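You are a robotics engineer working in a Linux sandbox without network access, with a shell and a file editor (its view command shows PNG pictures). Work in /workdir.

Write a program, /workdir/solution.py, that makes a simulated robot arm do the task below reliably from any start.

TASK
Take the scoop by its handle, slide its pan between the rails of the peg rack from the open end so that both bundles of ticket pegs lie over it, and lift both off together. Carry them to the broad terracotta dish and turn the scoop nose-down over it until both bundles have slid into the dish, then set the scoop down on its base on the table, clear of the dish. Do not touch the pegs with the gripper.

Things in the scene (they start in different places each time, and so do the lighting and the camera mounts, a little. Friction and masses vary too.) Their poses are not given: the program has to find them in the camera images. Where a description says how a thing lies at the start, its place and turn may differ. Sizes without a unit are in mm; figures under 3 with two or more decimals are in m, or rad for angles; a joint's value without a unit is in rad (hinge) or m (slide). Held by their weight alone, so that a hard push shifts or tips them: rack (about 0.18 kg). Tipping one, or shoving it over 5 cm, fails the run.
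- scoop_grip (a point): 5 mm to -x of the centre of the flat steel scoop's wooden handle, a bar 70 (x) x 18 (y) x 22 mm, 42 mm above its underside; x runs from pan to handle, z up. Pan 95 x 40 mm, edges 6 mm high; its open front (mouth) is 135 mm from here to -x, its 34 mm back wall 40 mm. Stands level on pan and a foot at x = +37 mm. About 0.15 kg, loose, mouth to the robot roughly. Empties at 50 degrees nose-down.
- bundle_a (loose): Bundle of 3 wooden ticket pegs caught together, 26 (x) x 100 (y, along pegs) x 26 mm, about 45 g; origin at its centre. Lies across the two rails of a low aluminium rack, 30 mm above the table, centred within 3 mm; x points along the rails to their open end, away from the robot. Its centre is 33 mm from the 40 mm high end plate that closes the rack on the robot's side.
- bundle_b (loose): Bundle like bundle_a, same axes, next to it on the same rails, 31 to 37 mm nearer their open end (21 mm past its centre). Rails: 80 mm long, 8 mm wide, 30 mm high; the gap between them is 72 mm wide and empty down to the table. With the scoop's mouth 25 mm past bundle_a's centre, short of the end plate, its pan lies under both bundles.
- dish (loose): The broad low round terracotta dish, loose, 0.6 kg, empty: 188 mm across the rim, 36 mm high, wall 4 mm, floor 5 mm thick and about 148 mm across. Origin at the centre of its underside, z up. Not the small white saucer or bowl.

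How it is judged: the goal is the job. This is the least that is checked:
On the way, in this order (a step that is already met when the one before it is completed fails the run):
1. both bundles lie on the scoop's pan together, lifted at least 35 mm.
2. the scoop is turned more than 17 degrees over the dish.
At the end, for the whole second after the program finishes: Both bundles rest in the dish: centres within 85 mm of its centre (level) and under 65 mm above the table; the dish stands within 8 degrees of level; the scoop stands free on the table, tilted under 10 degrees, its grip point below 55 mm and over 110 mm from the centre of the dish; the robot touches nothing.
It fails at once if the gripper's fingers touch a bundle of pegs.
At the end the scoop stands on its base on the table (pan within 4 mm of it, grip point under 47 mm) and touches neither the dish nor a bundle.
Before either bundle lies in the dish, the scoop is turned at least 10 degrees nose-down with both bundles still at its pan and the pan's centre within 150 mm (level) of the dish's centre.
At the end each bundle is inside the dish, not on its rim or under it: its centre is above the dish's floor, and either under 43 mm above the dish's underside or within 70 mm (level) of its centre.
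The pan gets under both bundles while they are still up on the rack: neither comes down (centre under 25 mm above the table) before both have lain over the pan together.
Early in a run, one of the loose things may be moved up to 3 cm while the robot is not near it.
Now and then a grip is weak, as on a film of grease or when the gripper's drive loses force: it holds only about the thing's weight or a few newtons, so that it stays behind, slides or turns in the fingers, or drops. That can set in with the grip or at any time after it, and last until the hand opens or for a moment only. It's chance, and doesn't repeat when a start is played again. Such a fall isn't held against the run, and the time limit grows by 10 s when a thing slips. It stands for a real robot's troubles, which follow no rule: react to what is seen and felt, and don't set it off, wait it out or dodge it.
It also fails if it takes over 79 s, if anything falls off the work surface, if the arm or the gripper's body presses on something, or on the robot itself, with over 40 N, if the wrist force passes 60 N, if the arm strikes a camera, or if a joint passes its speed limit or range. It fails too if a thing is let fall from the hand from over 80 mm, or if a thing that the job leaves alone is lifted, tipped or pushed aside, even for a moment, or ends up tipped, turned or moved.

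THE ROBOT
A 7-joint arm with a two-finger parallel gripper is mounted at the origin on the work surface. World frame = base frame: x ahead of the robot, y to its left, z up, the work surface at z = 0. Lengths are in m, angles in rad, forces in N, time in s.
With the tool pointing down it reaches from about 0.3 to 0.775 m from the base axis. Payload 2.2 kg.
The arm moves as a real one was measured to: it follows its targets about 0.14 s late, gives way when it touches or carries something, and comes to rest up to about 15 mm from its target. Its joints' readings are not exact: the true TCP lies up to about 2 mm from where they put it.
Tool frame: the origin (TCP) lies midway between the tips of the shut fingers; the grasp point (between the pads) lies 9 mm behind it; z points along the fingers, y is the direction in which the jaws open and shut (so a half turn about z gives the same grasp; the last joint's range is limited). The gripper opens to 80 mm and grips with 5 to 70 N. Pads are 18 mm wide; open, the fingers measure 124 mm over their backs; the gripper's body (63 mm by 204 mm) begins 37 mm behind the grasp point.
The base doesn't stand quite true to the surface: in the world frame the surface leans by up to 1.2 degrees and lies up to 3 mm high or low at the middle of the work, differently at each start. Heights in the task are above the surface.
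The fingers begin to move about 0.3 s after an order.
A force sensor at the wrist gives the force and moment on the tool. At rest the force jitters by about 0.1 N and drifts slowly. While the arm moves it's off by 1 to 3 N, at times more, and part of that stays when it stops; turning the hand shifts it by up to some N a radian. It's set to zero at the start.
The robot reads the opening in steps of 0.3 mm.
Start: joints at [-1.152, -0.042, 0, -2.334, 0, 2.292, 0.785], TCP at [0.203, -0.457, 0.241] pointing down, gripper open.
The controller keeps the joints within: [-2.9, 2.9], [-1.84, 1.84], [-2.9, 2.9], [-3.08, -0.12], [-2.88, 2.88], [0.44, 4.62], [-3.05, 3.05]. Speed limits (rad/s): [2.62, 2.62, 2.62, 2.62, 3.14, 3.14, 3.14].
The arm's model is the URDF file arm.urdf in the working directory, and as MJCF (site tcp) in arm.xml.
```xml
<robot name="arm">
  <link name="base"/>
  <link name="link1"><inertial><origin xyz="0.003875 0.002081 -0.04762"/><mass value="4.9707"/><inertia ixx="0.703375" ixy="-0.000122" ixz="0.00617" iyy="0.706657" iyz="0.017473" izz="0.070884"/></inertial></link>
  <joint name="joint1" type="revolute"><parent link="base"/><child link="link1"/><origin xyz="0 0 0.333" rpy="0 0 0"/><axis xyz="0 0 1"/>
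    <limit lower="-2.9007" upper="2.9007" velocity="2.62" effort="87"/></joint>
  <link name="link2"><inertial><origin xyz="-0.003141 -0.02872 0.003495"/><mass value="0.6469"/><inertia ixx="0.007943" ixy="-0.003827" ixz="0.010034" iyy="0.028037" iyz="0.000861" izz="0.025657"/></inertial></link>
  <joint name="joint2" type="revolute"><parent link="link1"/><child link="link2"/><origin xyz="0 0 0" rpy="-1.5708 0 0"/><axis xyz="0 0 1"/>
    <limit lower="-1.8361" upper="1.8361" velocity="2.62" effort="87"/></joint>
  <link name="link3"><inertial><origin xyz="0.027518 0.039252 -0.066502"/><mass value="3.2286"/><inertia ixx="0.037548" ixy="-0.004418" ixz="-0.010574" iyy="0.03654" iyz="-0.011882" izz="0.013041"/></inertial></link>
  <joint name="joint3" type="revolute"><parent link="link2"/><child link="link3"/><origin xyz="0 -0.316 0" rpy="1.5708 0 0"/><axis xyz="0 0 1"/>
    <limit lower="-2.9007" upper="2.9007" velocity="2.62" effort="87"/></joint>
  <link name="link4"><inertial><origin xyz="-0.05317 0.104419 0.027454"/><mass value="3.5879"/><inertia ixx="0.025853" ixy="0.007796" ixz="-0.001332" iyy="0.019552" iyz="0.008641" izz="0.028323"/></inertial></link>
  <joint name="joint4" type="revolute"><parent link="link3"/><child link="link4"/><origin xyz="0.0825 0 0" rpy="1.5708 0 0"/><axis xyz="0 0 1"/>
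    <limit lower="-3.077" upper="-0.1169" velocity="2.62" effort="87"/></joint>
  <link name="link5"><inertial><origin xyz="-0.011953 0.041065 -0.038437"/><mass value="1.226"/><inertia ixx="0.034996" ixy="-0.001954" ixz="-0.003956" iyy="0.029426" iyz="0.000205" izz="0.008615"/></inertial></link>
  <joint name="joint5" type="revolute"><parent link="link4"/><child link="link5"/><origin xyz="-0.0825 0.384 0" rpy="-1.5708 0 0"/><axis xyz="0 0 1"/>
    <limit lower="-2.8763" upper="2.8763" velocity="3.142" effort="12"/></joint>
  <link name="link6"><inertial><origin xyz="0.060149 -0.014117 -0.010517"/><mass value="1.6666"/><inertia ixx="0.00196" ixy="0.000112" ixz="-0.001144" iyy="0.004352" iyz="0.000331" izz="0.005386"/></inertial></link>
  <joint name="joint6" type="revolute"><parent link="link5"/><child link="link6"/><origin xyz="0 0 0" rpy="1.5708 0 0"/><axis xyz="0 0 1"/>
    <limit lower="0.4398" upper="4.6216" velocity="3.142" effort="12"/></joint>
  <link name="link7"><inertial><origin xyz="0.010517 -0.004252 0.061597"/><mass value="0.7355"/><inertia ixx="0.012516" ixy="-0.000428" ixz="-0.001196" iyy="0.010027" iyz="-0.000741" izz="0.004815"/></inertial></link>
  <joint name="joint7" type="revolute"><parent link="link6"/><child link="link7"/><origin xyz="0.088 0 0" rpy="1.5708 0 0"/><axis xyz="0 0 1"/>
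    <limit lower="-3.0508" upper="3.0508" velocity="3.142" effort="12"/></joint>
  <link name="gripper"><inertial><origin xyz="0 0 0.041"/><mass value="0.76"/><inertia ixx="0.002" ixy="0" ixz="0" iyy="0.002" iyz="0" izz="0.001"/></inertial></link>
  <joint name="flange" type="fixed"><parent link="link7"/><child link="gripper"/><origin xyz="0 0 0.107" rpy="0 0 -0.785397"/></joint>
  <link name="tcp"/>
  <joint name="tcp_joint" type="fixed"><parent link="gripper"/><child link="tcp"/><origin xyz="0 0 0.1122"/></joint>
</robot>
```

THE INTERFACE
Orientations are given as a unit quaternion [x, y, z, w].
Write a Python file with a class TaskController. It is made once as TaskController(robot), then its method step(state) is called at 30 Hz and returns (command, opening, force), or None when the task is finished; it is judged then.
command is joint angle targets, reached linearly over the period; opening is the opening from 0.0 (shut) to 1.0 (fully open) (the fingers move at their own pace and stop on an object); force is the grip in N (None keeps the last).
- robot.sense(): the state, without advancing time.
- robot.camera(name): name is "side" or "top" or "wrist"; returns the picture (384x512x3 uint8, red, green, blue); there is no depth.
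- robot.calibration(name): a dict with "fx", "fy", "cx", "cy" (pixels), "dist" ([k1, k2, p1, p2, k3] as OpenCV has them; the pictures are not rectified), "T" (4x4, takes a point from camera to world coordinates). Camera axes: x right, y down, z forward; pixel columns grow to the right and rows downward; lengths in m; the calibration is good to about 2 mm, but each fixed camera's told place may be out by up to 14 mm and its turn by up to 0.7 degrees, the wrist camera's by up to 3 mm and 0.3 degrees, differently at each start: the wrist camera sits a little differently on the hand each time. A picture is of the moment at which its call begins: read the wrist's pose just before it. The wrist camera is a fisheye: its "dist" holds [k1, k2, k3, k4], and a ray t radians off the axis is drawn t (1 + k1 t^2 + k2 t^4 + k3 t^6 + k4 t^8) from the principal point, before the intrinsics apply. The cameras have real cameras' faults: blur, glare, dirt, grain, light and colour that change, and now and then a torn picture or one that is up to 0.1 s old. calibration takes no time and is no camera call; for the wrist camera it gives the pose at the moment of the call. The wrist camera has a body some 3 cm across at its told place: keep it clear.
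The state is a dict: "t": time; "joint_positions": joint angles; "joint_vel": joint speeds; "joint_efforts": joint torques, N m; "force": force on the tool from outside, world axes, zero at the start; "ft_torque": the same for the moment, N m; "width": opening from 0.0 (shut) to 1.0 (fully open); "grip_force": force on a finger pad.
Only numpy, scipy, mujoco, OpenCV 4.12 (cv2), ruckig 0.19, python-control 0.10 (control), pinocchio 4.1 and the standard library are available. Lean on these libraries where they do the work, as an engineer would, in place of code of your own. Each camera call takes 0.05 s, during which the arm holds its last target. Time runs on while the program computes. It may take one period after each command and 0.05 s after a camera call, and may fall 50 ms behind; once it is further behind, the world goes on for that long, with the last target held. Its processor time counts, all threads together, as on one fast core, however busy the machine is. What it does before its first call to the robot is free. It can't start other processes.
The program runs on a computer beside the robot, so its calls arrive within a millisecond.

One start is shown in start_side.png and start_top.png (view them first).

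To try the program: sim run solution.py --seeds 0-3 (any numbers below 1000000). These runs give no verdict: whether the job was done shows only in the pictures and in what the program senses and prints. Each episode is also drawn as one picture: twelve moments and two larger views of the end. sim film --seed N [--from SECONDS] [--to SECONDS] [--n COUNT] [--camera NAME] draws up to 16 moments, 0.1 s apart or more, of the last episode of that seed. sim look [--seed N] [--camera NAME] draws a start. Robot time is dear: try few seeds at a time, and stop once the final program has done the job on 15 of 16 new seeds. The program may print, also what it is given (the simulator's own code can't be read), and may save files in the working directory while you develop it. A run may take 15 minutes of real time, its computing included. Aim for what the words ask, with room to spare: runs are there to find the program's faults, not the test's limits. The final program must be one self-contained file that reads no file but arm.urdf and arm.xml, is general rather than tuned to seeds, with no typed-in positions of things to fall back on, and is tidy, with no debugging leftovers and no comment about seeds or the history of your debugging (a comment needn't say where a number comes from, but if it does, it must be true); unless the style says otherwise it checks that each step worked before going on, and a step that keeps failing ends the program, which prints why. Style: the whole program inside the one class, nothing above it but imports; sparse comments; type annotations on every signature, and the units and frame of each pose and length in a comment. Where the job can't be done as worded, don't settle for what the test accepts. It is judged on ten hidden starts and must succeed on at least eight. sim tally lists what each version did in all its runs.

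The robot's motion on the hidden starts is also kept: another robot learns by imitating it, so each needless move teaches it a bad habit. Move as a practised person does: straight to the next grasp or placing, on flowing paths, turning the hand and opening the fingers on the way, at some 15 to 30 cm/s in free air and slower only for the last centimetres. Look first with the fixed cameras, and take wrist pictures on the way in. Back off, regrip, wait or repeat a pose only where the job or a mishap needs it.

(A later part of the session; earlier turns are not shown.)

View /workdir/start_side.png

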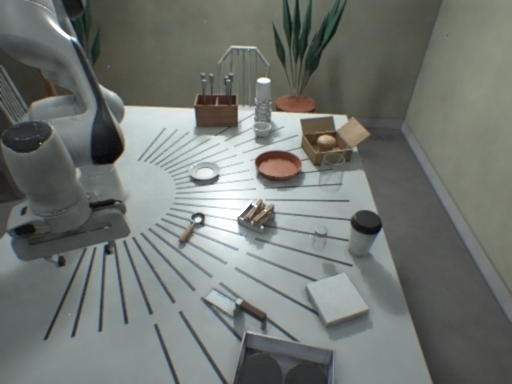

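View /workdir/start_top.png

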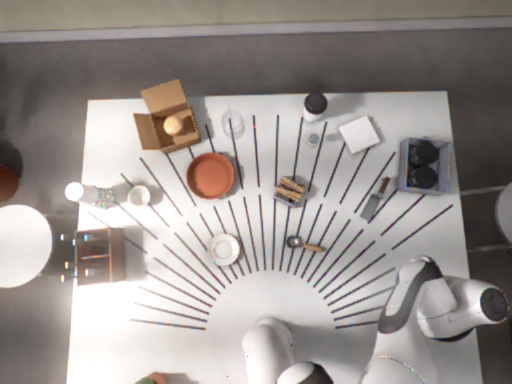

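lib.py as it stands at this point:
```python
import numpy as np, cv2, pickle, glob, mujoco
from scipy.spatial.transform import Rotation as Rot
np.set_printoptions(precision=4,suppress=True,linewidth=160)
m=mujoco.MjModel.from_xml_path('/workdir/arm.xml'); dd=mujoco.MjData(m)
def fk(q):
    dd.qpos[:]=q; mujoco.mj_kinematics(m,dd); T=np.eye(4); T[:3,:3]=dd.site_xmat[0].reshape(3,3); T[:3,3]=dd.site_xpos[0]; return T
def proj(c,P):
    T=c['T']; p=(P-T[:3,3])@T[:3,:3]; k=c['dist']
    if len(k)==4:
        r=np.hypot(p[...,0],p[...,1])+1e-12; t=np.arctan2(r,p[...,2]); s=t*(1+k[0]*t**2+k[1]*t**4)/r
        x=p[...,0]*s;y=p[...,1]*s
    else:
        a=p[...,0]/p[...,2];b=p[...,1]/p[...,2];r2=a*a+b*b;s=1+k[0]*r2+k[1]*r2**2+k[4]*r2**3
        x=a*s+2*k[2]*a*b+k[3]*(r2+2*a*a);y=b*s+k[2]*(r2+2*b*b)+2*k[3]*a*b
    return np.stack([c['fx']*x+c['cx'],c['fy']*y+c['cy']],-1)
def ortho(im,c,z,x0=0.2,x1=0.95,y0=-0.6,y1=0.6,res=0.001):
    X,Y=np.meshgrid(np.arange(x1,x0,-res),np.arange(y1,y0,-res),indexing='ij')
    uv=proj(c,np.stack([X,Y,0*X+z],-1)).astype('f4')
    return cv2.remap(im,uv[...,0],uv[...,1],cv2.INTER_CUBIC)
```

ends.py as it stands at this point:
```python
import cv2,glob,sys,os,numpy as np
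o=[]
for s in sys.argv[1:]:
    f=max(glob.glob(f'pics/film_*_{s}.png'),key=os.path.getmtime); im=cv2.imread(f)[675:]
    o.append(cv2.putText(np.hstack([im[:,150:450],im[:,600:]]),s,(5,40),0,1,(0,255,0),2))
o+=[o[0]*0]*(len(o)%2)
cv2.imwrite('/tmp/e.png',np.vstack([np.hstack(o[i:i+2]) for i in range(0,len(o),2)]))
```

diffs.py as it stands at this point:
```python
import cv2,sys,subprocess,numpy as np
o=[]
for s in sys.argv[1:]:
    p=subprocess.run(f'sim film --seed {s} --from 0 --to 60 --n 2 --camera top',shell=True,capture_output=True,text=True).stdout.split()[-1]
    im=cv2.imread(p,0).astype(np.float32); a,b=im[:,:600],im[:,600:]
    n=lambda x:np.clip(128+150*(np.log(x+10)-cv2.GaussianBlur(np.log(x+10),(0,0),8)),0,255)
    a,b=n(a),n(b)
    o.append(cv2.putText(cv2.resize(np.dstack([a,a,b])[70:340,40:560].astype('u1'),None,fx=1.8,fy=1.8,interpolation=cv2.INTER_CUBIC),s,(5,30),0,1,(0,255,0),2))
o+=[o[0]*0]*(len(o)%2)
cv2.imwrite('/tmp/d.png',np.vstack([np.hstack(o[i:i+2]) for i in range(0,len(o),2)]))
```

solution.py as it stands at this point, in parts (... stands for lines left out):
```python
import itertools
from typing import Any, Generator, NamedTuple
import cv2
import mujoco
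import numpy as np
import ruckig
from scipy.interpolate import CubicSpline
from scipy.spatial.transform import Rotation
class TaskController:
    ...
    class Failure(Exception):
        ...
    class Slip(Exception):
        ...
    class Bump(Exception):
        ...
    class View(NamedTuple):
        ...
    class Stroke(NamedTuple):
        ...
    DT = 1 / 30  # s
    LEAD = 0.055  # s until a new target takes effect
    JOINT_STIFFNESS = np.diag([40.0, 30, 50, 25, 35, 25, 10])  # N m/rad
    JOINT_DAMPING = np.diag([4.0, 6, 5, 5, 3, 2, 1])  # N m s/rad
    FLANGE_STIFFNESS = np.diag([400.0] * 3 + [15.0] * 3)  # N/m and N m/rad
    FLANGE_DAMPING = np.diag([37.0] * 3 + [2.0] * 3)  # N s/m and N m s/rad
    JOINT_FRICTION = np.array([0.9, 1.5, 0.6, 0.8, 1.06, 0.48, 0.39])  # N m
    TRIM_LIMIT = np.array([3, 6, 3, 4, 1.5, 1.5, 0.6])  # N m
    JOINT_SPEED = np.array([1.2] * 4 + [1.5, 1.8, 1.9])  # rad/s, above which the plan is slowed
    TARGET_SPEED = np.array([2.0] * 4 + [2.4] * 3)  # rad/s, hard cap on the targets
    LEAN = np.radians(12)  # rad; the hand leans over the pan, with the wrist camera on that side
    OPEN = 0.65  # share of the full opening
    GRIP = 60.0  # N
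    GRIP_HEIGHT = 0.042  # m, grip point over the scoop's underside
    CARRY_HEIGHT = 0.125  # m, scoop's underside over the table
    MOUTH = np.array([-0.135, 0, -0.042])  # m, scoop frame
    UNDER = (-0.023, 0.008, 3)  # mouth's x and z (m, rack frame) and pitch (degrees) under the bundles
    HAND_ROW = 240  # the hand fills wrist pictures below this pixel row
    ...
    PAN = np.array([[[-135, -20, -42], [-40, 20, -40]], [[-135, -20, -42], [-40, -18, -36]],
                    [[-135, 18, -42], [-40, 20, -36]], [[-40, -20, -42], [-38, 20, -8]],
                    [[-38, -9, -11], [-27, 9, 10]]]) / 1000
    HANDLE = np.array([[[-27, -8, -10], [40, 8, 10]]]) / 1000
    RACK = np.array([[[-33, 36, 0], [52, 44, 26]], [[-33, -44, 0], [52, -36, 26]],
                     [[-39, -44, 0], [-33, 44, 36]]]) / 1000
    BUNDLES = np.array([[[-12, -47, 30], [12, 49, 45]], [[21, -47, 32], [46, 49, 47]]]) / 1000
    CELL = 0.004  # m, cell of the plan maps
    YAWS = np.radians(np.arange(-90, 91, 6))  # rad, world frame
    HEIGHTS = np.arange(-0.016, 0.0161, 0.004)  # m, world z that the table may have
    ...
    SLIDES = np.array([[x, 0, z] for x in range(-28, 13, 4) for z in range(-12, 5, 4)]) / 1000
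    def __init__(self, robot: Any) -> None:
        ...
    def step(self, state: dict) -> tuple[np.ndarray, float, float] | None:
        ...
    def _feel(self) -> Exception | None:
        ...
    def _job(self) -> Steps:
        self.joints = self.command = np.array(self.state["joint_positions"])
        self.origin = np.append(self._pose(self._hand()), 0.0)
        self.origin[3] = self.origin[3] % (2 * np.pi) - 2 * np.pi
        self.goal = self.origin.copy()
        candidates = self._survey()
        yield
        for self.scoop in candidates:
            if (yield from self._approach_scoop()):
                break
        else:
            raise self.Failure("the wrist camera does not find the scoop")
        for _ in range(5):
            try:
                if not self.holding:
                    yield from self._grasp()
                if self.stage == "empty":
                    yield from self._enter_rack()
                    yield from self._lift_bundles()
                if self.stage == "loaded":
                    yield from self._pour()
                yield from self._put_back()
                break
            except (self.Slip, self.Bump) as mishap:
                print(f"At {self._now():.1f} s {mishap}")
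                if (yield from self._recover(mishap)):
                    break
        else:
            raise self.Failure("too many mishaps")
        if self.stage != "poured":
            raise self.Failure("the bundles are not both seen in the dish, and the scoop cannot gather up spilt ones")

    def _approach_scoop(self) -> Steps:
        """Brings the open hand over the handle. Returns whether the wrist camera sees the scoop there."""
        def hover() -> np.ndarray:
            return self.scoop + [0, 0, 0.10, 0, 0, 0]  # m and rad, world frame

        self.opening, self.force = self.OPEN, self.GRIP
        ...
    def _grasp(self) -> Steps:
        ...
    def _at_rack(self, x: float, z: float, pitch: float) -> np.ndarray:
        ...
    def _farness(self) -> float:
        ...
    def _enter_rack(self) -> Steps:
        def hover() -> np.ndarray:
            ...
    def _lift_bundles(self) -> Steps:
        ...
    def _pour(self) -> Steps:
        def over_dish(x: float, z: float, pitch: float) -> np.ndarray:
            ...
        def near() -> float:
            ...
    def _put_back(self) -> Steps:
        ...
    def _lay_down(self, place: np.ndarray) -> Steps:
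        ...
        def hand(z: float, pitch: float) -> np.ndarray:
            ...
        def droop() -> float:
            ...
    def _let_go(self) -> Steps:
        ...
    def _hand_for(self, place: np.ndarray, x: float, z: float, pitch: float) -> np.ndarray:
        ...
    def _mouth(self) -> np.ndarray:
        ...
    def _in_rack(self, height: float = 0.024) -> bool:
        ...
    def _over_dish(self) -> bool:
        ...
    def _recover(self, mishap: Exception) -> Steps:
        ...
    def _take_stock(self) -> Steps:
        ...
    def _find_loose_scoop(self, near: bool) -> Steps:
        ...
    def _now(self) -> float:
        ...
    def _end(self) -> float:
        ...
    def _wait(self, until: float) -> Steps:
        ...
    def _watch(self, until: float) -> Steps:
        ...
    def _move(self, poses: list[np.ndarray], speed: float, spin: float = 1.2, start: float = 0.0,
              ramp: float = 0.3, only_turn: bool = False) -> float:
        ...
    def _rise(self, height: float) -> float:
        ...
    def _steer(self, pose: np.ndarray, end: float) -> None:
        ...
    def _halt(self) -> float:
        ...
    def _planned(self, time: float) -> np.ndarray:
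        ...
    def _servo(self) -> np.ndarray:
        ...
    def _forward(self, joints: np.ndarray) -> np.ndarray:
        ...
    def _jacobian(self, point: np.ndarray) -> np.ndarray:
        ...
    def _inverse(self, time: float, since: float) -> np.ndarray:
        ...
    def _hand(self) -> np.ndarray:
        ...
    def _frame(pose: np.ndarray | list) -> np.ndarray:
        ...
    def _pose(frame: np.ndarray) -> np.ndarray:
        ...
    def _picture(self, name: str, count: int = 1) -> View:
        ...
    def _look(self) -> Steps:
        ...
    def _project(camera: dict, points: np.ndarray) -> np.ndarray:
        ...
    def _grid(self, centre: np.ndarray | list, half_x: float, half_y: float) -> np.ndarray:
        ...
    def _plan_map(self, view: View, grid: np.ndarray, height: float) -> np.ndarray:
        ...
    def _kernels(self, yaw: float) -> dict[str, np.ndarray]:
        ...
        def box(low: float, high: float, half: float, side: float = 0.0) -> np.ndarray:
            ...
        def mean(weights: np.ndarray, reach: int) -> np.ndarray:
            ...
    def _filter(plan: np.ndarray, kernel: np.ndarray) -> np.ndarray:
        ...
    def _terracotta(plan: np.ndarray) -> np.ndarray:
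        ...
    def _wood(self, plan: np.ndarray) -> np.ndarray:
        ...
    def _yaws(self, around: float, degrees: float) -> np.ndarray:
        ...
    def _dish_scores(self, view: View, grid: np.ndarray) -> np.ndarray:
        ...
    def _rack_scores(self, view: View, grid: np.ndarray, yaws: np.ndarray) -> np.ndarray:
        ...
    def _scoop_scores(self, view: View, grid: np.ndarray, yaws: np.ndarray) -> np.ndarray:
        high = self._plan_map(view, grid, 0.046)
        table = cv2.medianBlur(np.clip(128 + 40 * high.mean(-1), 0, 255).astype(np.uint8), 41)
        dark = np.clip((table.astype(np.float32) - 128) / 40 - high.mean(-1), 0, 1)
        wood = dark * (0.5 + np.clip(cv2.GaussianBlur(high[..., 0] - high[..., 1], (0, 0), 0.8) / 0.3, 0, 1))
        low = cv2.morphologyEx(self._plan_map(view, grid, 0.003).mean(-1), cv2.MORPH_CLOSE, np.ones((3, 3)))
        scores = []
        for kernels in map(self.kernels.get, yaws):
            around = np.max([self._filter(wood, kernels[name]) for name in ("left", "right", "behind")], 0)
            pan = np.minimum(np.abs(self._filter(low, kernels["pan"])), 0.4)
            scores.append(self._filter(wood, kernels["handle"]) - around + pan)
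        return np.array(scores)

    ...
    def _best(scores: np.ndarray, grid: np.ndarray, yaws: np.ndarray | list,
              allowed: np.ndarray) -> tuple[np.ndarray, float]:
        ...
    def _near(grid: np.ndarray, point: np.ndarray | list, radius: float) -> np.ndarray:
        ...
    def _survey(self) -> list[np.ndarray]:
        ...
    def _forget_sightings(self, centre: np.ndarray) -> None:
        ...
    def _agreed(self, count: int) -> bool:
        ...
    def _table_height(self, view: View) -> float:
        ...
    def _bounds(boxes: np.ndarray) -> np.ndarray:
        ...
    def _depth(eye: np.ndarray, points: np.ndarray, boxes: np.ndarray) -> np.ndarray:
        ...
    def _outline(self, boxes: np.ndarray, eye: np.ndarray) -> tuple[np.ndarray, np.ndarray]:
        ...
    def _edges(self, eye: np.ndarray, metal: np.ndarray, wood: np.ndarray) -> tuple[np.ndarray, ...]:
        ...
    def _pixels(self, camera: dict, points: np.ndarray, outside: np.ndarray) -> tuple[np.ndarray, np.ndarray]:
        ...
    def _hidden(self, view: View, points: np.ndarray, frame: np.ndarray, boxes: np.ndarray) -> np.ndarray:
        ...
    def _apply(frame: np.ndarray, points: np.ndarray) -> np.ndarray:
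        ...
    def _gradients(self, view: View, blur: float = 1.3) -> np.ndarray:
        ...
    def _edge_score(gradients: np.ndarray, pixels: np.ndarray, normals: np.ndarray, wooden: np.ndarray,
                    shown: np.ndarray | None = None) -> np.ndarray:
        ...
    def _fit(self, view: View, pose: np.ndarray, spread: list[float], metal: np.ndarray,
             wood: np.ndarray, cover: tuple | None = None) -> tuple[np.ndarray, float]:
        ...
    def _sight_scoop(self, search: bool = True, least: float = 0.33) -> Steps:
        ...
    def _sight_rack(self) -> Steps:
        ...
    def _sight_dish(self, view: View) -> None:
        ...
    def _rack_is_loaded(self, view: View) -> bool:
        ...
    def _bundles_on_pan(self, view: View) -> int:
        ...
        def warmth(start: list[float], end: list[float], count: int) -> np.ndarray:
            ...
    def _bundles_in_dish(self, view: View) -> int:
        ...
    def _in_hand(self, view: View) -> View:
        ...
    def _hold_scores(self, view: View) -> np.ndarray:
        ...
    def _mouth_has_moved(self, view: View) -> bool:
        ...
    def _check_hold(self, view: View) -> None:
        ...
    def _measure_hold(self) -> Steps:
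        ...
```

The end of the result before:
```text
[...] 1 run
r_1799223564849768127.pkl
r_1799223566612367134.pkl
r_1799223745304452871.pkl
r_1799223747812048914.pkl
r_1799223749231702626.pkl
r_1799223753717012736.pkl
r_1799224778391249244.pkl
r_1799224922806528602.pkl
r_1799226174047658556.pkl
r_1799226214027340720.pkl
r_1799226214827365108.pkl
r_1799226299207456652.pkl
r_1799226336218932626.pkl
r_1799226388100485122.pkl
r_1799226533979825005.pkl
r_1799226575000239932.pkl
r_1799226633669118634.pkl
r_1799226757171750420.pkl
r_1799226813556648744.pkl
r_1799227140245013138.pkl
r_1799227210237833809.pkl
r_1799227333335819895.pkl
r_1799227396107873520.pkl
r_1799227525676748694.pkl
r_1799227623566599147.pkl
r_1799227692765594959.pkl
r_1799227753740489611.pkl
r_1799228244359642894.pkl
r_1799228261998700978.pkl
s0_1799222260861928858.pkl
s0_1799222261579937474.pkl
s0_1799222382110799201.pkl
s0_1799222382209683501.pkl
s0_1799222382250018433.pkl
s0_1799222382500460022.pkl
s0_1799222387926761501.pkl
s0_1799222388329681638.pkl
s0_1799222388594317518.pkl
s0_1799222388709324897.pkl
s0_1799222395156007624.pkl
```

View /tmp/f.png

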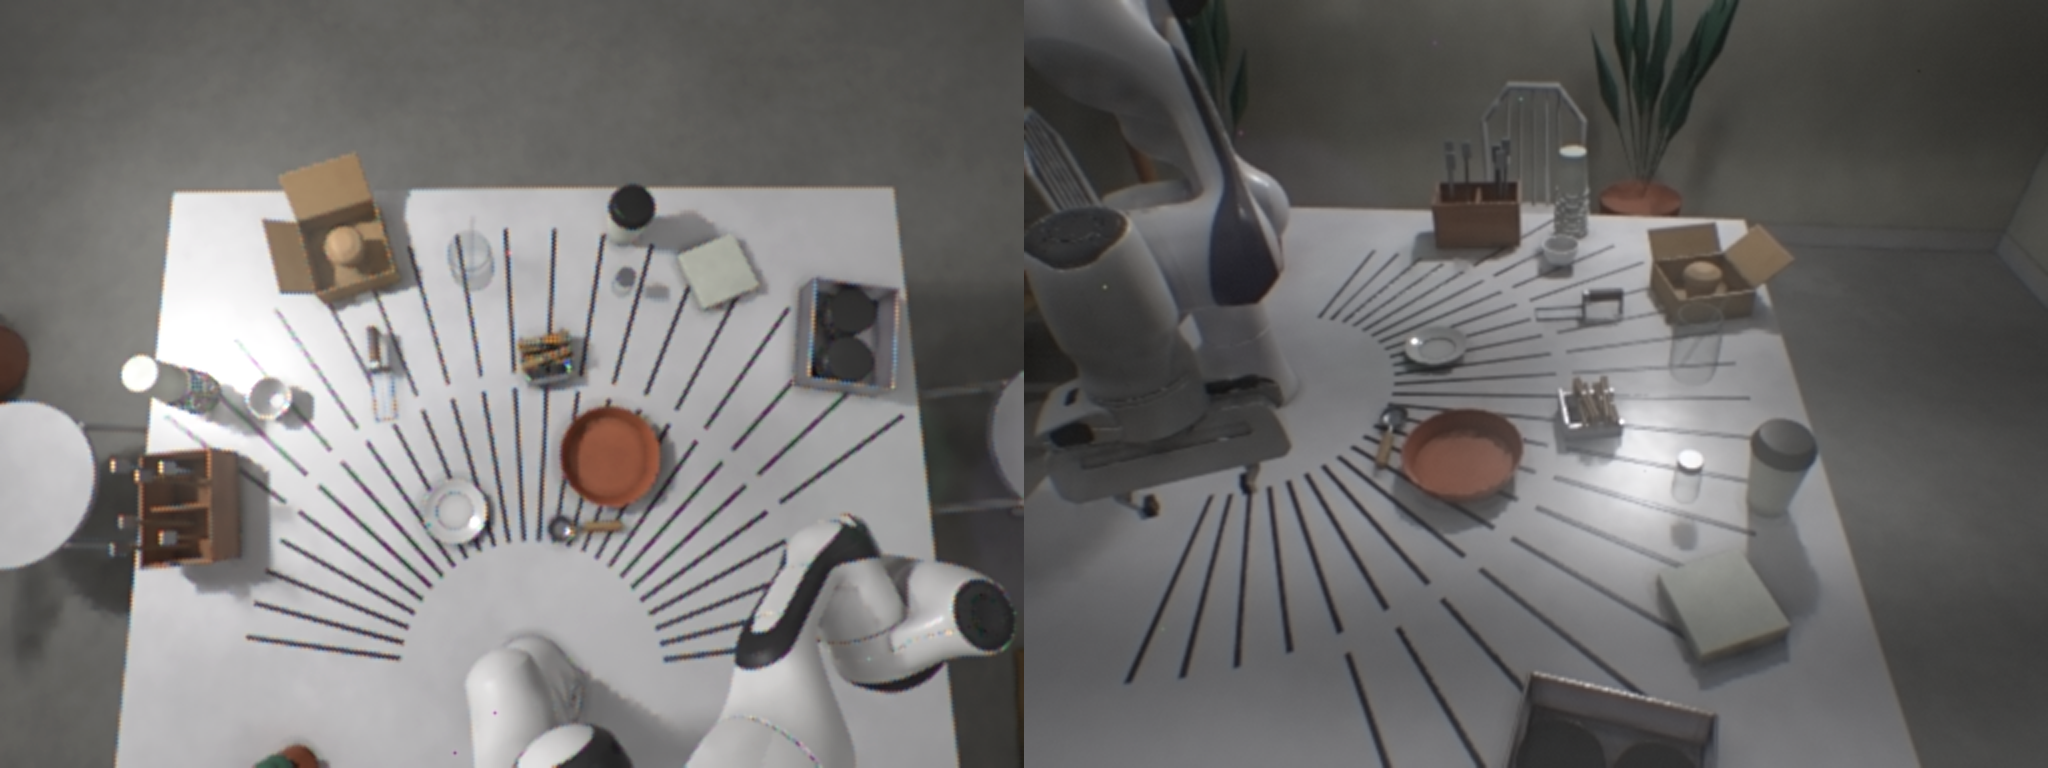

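```bash
cd /workdir && python - <<'E'
from lib import *
d=pickle.load(open(sorted(glob.glob('data/s0_*'))[3],'rb')); print(type(d), d.keys() if isinstance(d,dict) else len(d))
for k in d:
    v=d[k] if isinstance(d,dict) else k
    print(type(v), [type(x) for x in v][:4] if isinstance(v,(list,tuple)) else '', len(v))
E
ls *.py; grep -l s0_ *.py
```

```text
<class 'dict'> dict_keys(['st', 'top_c', 'top', 'side_c', 'side', 'wrist_c', 'wrist'])
<class 'dict'>  8
<class 'dict'>  6
<class 'list'> [<class 'numpy.ndarray'>, <class 'numpy.ndarray'>, <class 'numpy.ndarray'>] 3
<class 'dict'>  6
<class 'list'> [<class 'numpy.ndarray'>, <class 'numpy.ndarray'>, <class 'numpy.ndarray'>] 3
<class 'dict'>  6
<class 'list'> [<class 'numpy.ndarray'>, <class 'numpy.ndarray'>, <class 'numpy.ndarray'>] 3
clut.py
clut2.py
coarse.py
det.py
dev.py
dev_a.py
dev_b.py
dev_c.py
dev_d.py
dev_e.py
dev_f.py
dev_g.py
dev_h.py
dev_i.py
dev_j.py
dev_k.py
dev_l.py
diffs.py
dry.py
ends.py
fit.py
ident.py
ident2.py
ikt.py
inhand.py
jolt.py
lat.py
leads.py
lib.py
off.py
off2.py
off3.py
off4.py
off5.py
off6.py
plane.py
probe0.py
probe1.py
probe2.py
rackeval.py
rackeval2.py
rackeval3.py
show.py
soldbg.py
solution.py
surro.py
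sweep.py
sweep2.py
sweep3.py
v1.py
zeval.py
coarse.py
off.py
off2.py
probe0.py
```

```bash
cd /workdir && cat > surv.py <<'E'
from lib import *
import solution, itertools
c=solution.TaskController(None); scenes=[]
def V(ims,cam): return c.View(np.log(sum(i.astype(np.float32) for i in ims)/len(ims)+8),cam,None)
for f in sorted(glob.glob('data/s0_*')):
    d=pickle.load(open(f,'rb')); scenes.append((V(d['top'][:2],d['top_c']),V(d['side'][:1],d['side_c']),None))
seen=set()
for f in sorted(glob.glob('data/r_*'))[6:]:
    try: d=pickle.load(open(f,'rb'))
    except Exception: continue
    P=d['pics']; key=round(P[0][1]['T'][0,3],5)
    if key in seen or any(abs(s[0].camera['T'][0,3]-key)<1e-5 for s in scenes): continue
    seen.add(key); scenes.append((V([P[0][0],P[1][0]],P[0][1]),V([P[2][0]],P[2][1]),np.array([.6,.3]) if '0978' in f else d['scoop'][:2]))
grid,yaws=c._grid([.53,0],.29,.55),c._yaws(0,31); spread=cv2.getStructuringElement(cv2.MORPH_ELLIPSE,(15,15))
def hand(w):
    return np.array([c._filter(w,k['handle'])-np.max([c._filter(w,k[n]) for n in('left','right','behind')],0) for k in map(c.kernels.get,yaws)])
def feats(v):
    high=c._plan_map(v,grid,.046); g=high.mean(-1)
    table=(cv2.medianBlur(np.clip(128+40*g,0,255).astype('u1'),41).astype('f4')-128)/40
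    dark=np.clip(table-g,0,1); warm=np.clip(cv2.GaussianBlur(high[...,0]-high[...,1],(0,0),.8)/.3,0,1)
    thick=cv2.morphologyEx(dark,cv2.MORPH_OPEN,np.ones((4,4)))
    low=cv2.morphologyEx(c._plan_map(v,grid,.003).mean(-1),cv2.MORPH_CLOSE,np.ones((3,3)))
    pan=np.array([np.minimum(abs(c._filter(low,c.kernels[y]['pan'])),.4) for y in yaws])
    w2=np.clip(cv2.GaussianBlur(high[...,0]-high[...,2],(0,0),.8)/.3,0,1)
    return np.array([hand(dark*(.5+warm)),pan,hand(thick*(.5+warm)),hand(warm),hand(dark*warm),hand(w2)])
D=[]
for top,side,truth in scenes:
    it=iter([top,side]); c._picture=lambda *a:next(it); cand=c._survey()
    if truth is None: truth=cand[0][:2]
    free=c._near(grid,[0,0],.775)&~c._near(grid,[0,0],.36)&(abs(grid[...,1])<.49)&~c._near(grid,c.dish,.14)&~c._near(grid,c.rack,.11)
    pans=[grid-.09*np.array([np.cos(y),np.sin(y)]) for y in yaws]
    free=np.array([free&~c._near(p,c.dish,.14)&~c._near(p,c.rack,.08) for p in pans])
    D.append((feats(top),feats(side),free,c._near(grid,truth,.035),~c._near(grid,truth,.07)))
print(len(D))
for w in [(1,1,0,0,0,0),(0,1,1,0,0,0),(1,.5,0,0,0,0),(0,.5,1,0,0,0),(1,1,0,1,0,0),(1,1,0,2,0,0),(0,1,1,1,0,0),(0,1,1,2,0,0),(1,1,0,0,2,0),(0,1,1,0,2,0),(1,1,0,0,0,1),(0,1,1,0,0,1),(0,.5,1,1,0,0)]:
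    R=[]
    for t,s,free,a,b in D:
        v=np.tensordot(w,t,1)+np.array([cv2.dilate(x,spread) for x in np.tensordot(w,s,1)]); v=np.where(free,v,-9).max(0)
        R.append(v[a].max()/v[b].max())
    print(w,np.sort(R)[:6].round(2),np.median(R).round(2))
E
python surv.py
```

```text
26
(1, 1, 0, 0, 0, 0) [0.93 1.06 1.12 1.26 1.52 1.58] 1.91
(0, 1, 1, 0, 0, 0) [0.88 1.06 1.12 1.17 1.48 1.57] 1.91
(1, 0.5, 0, 0, 0, 0) [1.44 1.62 1.66 1.88 1.89 1.98] 2.25
(0, 0.5, 1, 0, 0, 0) [1.46 1.55 1.82 1.85 1.87 1.91] 2.3
(1, 1, 0, 1, 0, 0) [1.14 1.25 1.46 1.59 1.86 2.1 ] 2.35
(1, 1, 0, 2, 0, 0) [0.93 1.4  1.63 1.65 1.86 2.1 ] 2.38
(0, 1, 1, 1, 0, 0) [1.27 1.3  1.53 1.68 1.96 2.01] 2.42
(0, 1, 1, 2, 0, 0) [1.25 1.55 1.86 2.01 2.05 2.15] 2.73
(1, 1, 0, 0, 2, 0) [1.43 1.45 1.68 1.82 1.93 1.98] 2.44
(0, 1, 1, 0, 2, 0) [1.47 1.56 1.64 1.79 1.89 1.98] 2.5
(1, 1, 0, 0, 0, 1) [1.26 1.38 1.51 1.61 2.   2.05] 2.58
(0, 1, 1, 0, 0, 1) [1.32 1.33 1.54 1.72 1.85 1.99] 2.55
(0, 0.5, 1, 1, 0, 0) [1.96 2.02 2.02 2.09 2.49 2.54] 3.15
```

```bash
cd /workdir && cp solution.py prev.py && python - <<'E'
for f in ('solution.py','soldbg.py'):
    s=open(f).read()
    def rep(a,b):
        global s
        assert s.count(a)==1,a
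        s=s.replace(a,b)
    rep('''        wood = dark * (0.5 + np.clip(cv2.GaussianBlur(high[..., 0] - high[..., 1], (0, 0), 0.8) / 0.3, 0, 1))
''','''        warm = np.clip(cv2.GaussianBlur(high[..., 0] - high[..., 1], (0, 0), 0.8) / 0.3, 0, 1)
        wood = cv2.morphologyEx(dark, cv2.MORPH_OPEN, np.ones((3, 3))) * (0.5 + warm) + warm
''')
    rep('''- around + pan)''','''- around + 0.5 * pan)''')
    open(f,'w').write(s)
E
python - <<'E'
src=open('/workdir/surv.py').read().replace("import solution,","import prev as solution,")
exec(src[:src.index('for w in')])
import solution as new
n=new.TaskController(None); R=[]
for (top,side,_),(t,s,free,a,b) in zip(scenes,D):
    v=n._scoop_scores(top,grid,yaws)+np.array([cv2.dilate(x,spread) for x in n._scoop_scores(side,grid,yaws)]); v=np.where(free,v,-9).max(0); R.append(v[a].max()/v[b].max())
print(np.sort(R).round(2))
E2=[]
for f in sorted(glob.glob('data/r_*'))[6:]:
    try: d=pickle.load(open(f,'rb'))
    except Exception: continue
    for p in d['pics']:
        if p[3]=='wrist' and '_approach_scoop' in p[4] and p[2]['t']<4.2:
            c.state=p[2]; v=c.View(np.log(p[0].astype('f4')+8),p[1],c._hand()); S=d['scoop']
            if v.hand[2,3]<.125: continue
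            g=c._grid(S[:2]-.04*c._frame(S)[:2,0],.17,.14); y=c._yaws(S[3],16); row=[]
            for k in (c,n):
                fo,sc=k._best(k._scoop_scores(v,g,y),g,y,k._near(g,S,.07)); row+=[np.linalg.norm(fo[:2]-S[:2]),abs(fo[2]-S[3]),sc]
            E2.append(row)
print(len(E2)); print(np.percentile(E2,[0,10,50,75,90,100],axis=0))
E
```

```text
26
[1.87 2.08 2.09 2.1  2.25 2.6  2.62 2.63 2.69 2.7  2.72 2.75 2.81 2.96 3.05 3.24 3.42 3.55 3.81 3.98 4.03 4.4  4.54 5.09 5.19 5.28]
69
[[0.0013 0.001  0.3281 0.0002 0.001  0.3298]
 [0.0048 0.007  0.6163 0.0043 0.0039 0.703 ]
 [0.013  0.0419 1.0285 0.0087 0.0389 1.3113]
 [0.024  0.1008 1.1175 0.0136 0.0628 1.5268]
 [0.0297 0.2462 1.1608 0.0223 0.0976 1.6352]
 [0.0335 0.2758 1.2354 0.0285 0.2758 1.9061]]
```

```bash
cd /workdir && awk 'length>120' solution.py; grep -c dbg solution.py; sim run solution.py --seeds 500-505 | grep -v drawn; python ends.py 500 501 502 503 504 505; sim tally | tail -1
```

View /tmp/e.png

```text
0
seed 500: ran (19.78 s, 0.28 s of it while the program computed)
  peaks (forces smoothed over 0.04 s; joint_speed as a share of its limit): {'wrist_N': 3.52, 'joint_speed': 0.58}
seed 501: ran (20.46 s, 0.23 s of it while the program computed)
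  peaks (forces smoothed over 0.04 s; joint_speed as a share of its limit): {'wrist_N': 3.33, 'joint_speed': 0.62}
seed 502: ran (21.15 s, 0.5 s of it while the program computed)
  peaks (forces smoothed over 0.04 s; joint_speed as a share of its limit): {'wrist_N': 3.65, 'joint_speed': 0.61}
seed 503: ran (19.83 s, 0.43 s of it while the program computed)
  peaks (forces smoothed over 0.04 s; joint_speed as a share of its limit): {'wrist_N': 3.22, 'joint_speed': 0.6}
seed 504: ran (19.32 s, 0.35 s of it while the program computed)
  peaks (forces smoothed over 0.04 s; joint_speed as a share of its limit): {'wrist_N': 3.41, 'joint_speed': 0.65}
seed 505: ran (20.24 s, 0.38 s of it while the program computed)
  peaks (forces smoothed over 0.04 s; joint_speed as a share of its limit): {'wrist_N': 3.62, 'joint_speed': 0.63}
6 run
version 24, solution.py as it stands: 6 runs, on seeds 500-505; peak wrist force 4 N, highest fall 51 mm, largest shift of a thing to be left alone 3 mm
```

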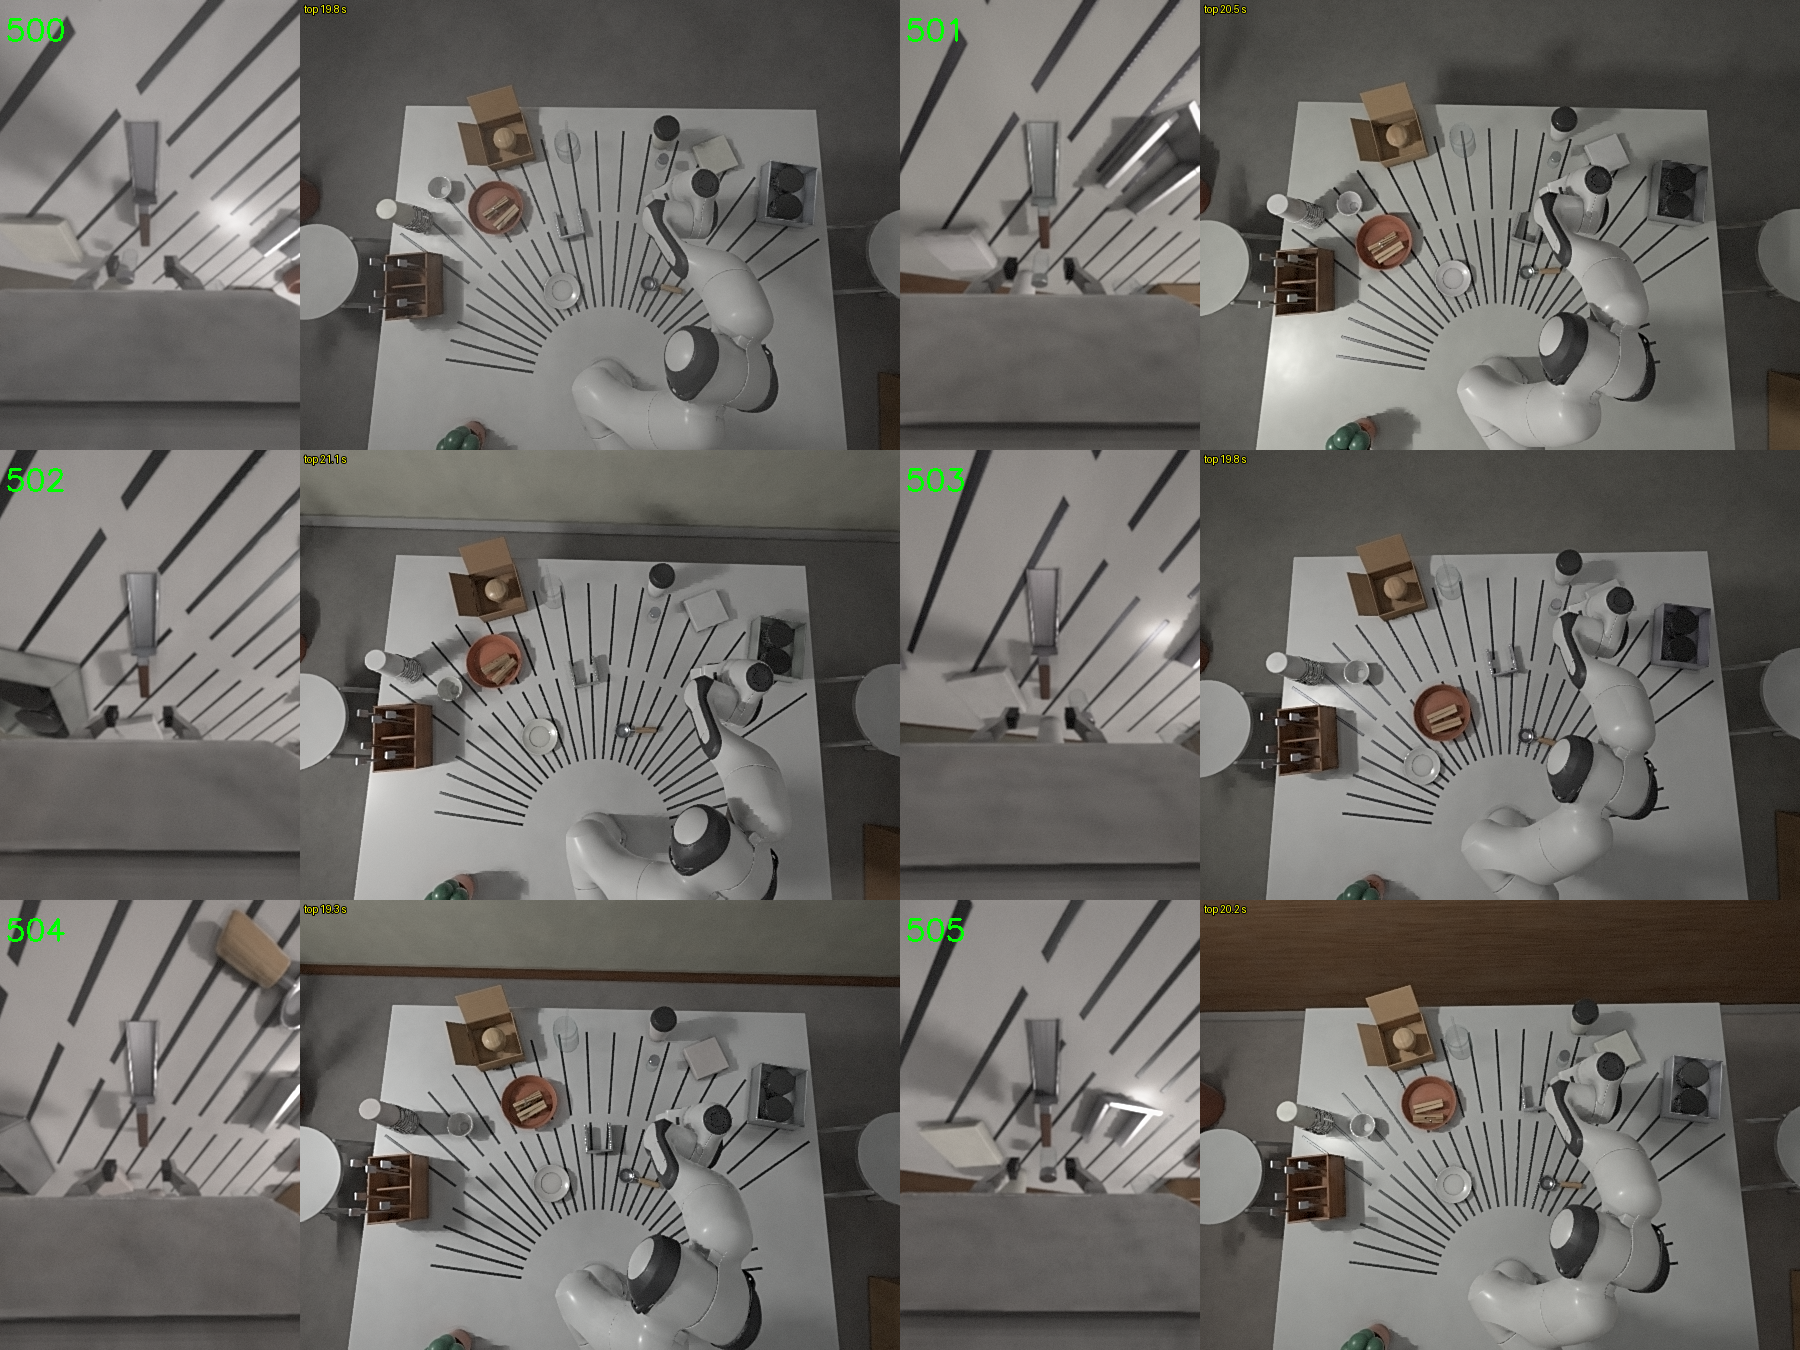

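```bash
cd /workdir && python diffs.py 500 501 502 503 504 505
```

View /tmp/d.png

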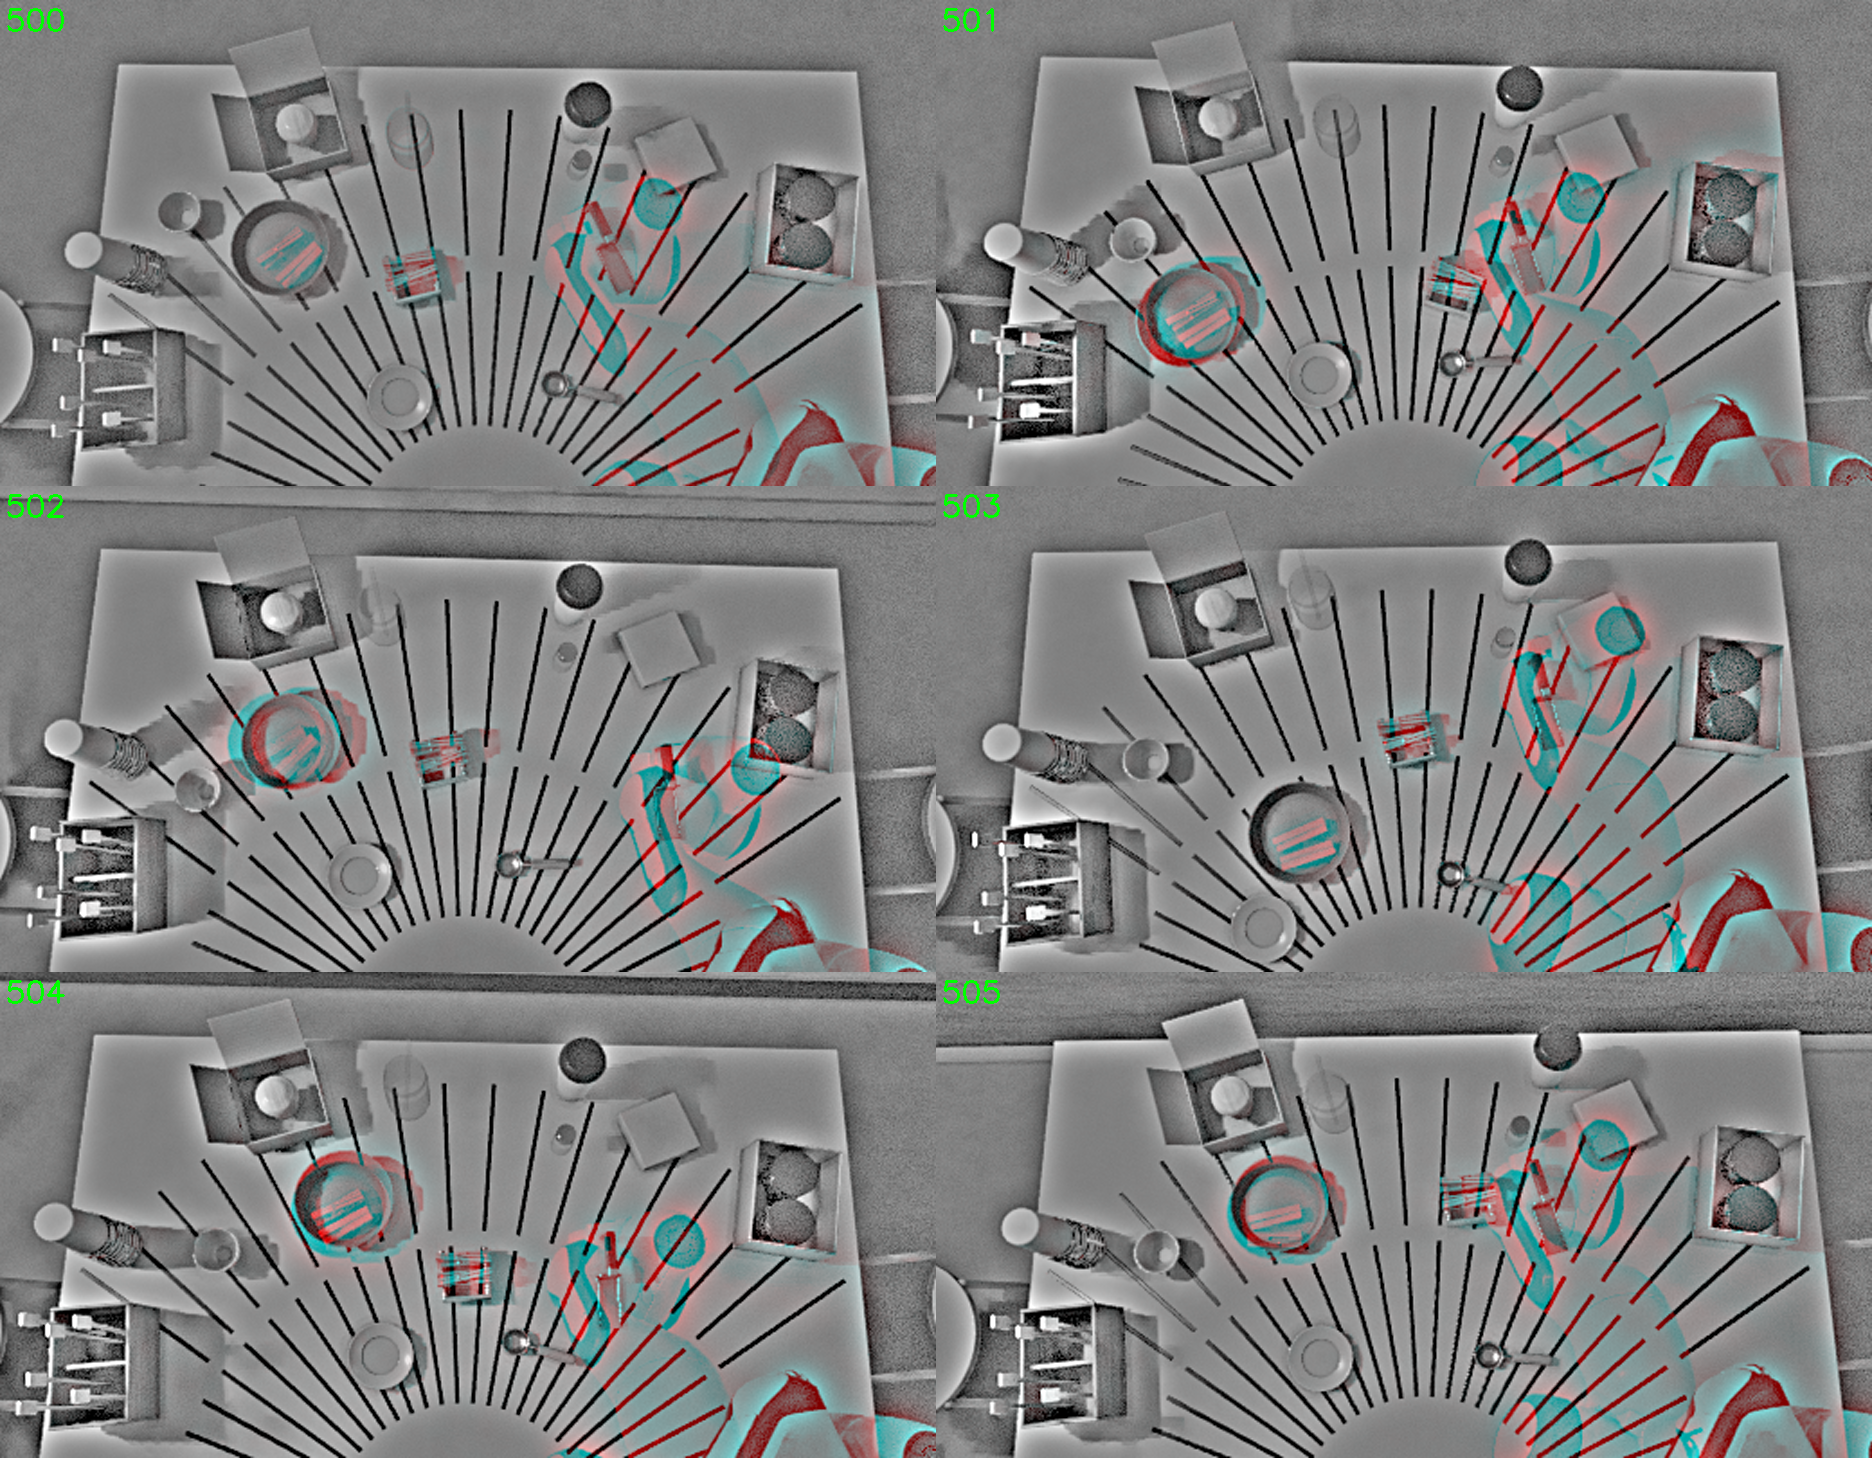

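```bash
cd /workdir && python - <<'E'
import cv2,subprocess,numpy as np
R=[]
for s in (500,501,502,505):
    p=subprocess.run(f'sim film --seed {s} --from 7.2 --to 10.5 --n 12 --camera wrist',shell=True,capture_output=True,text=True).stdout.split()[-1]
    b=cv2.imread(p); T=[cv2.resize(b[r*225:r*225+150,c*300+70:c*300+230],None,fx=2,fy=2,interpolation=cv2.INTER_CUBIC) for r in range(3) for c in range(4)]
    R.append(np.hstack([T[i] for i in (2,4,5,6,8,10)]))
cv2.imwrite('/tmp/g.png',np.vstack(R))
E
```

View /tmp/g.png

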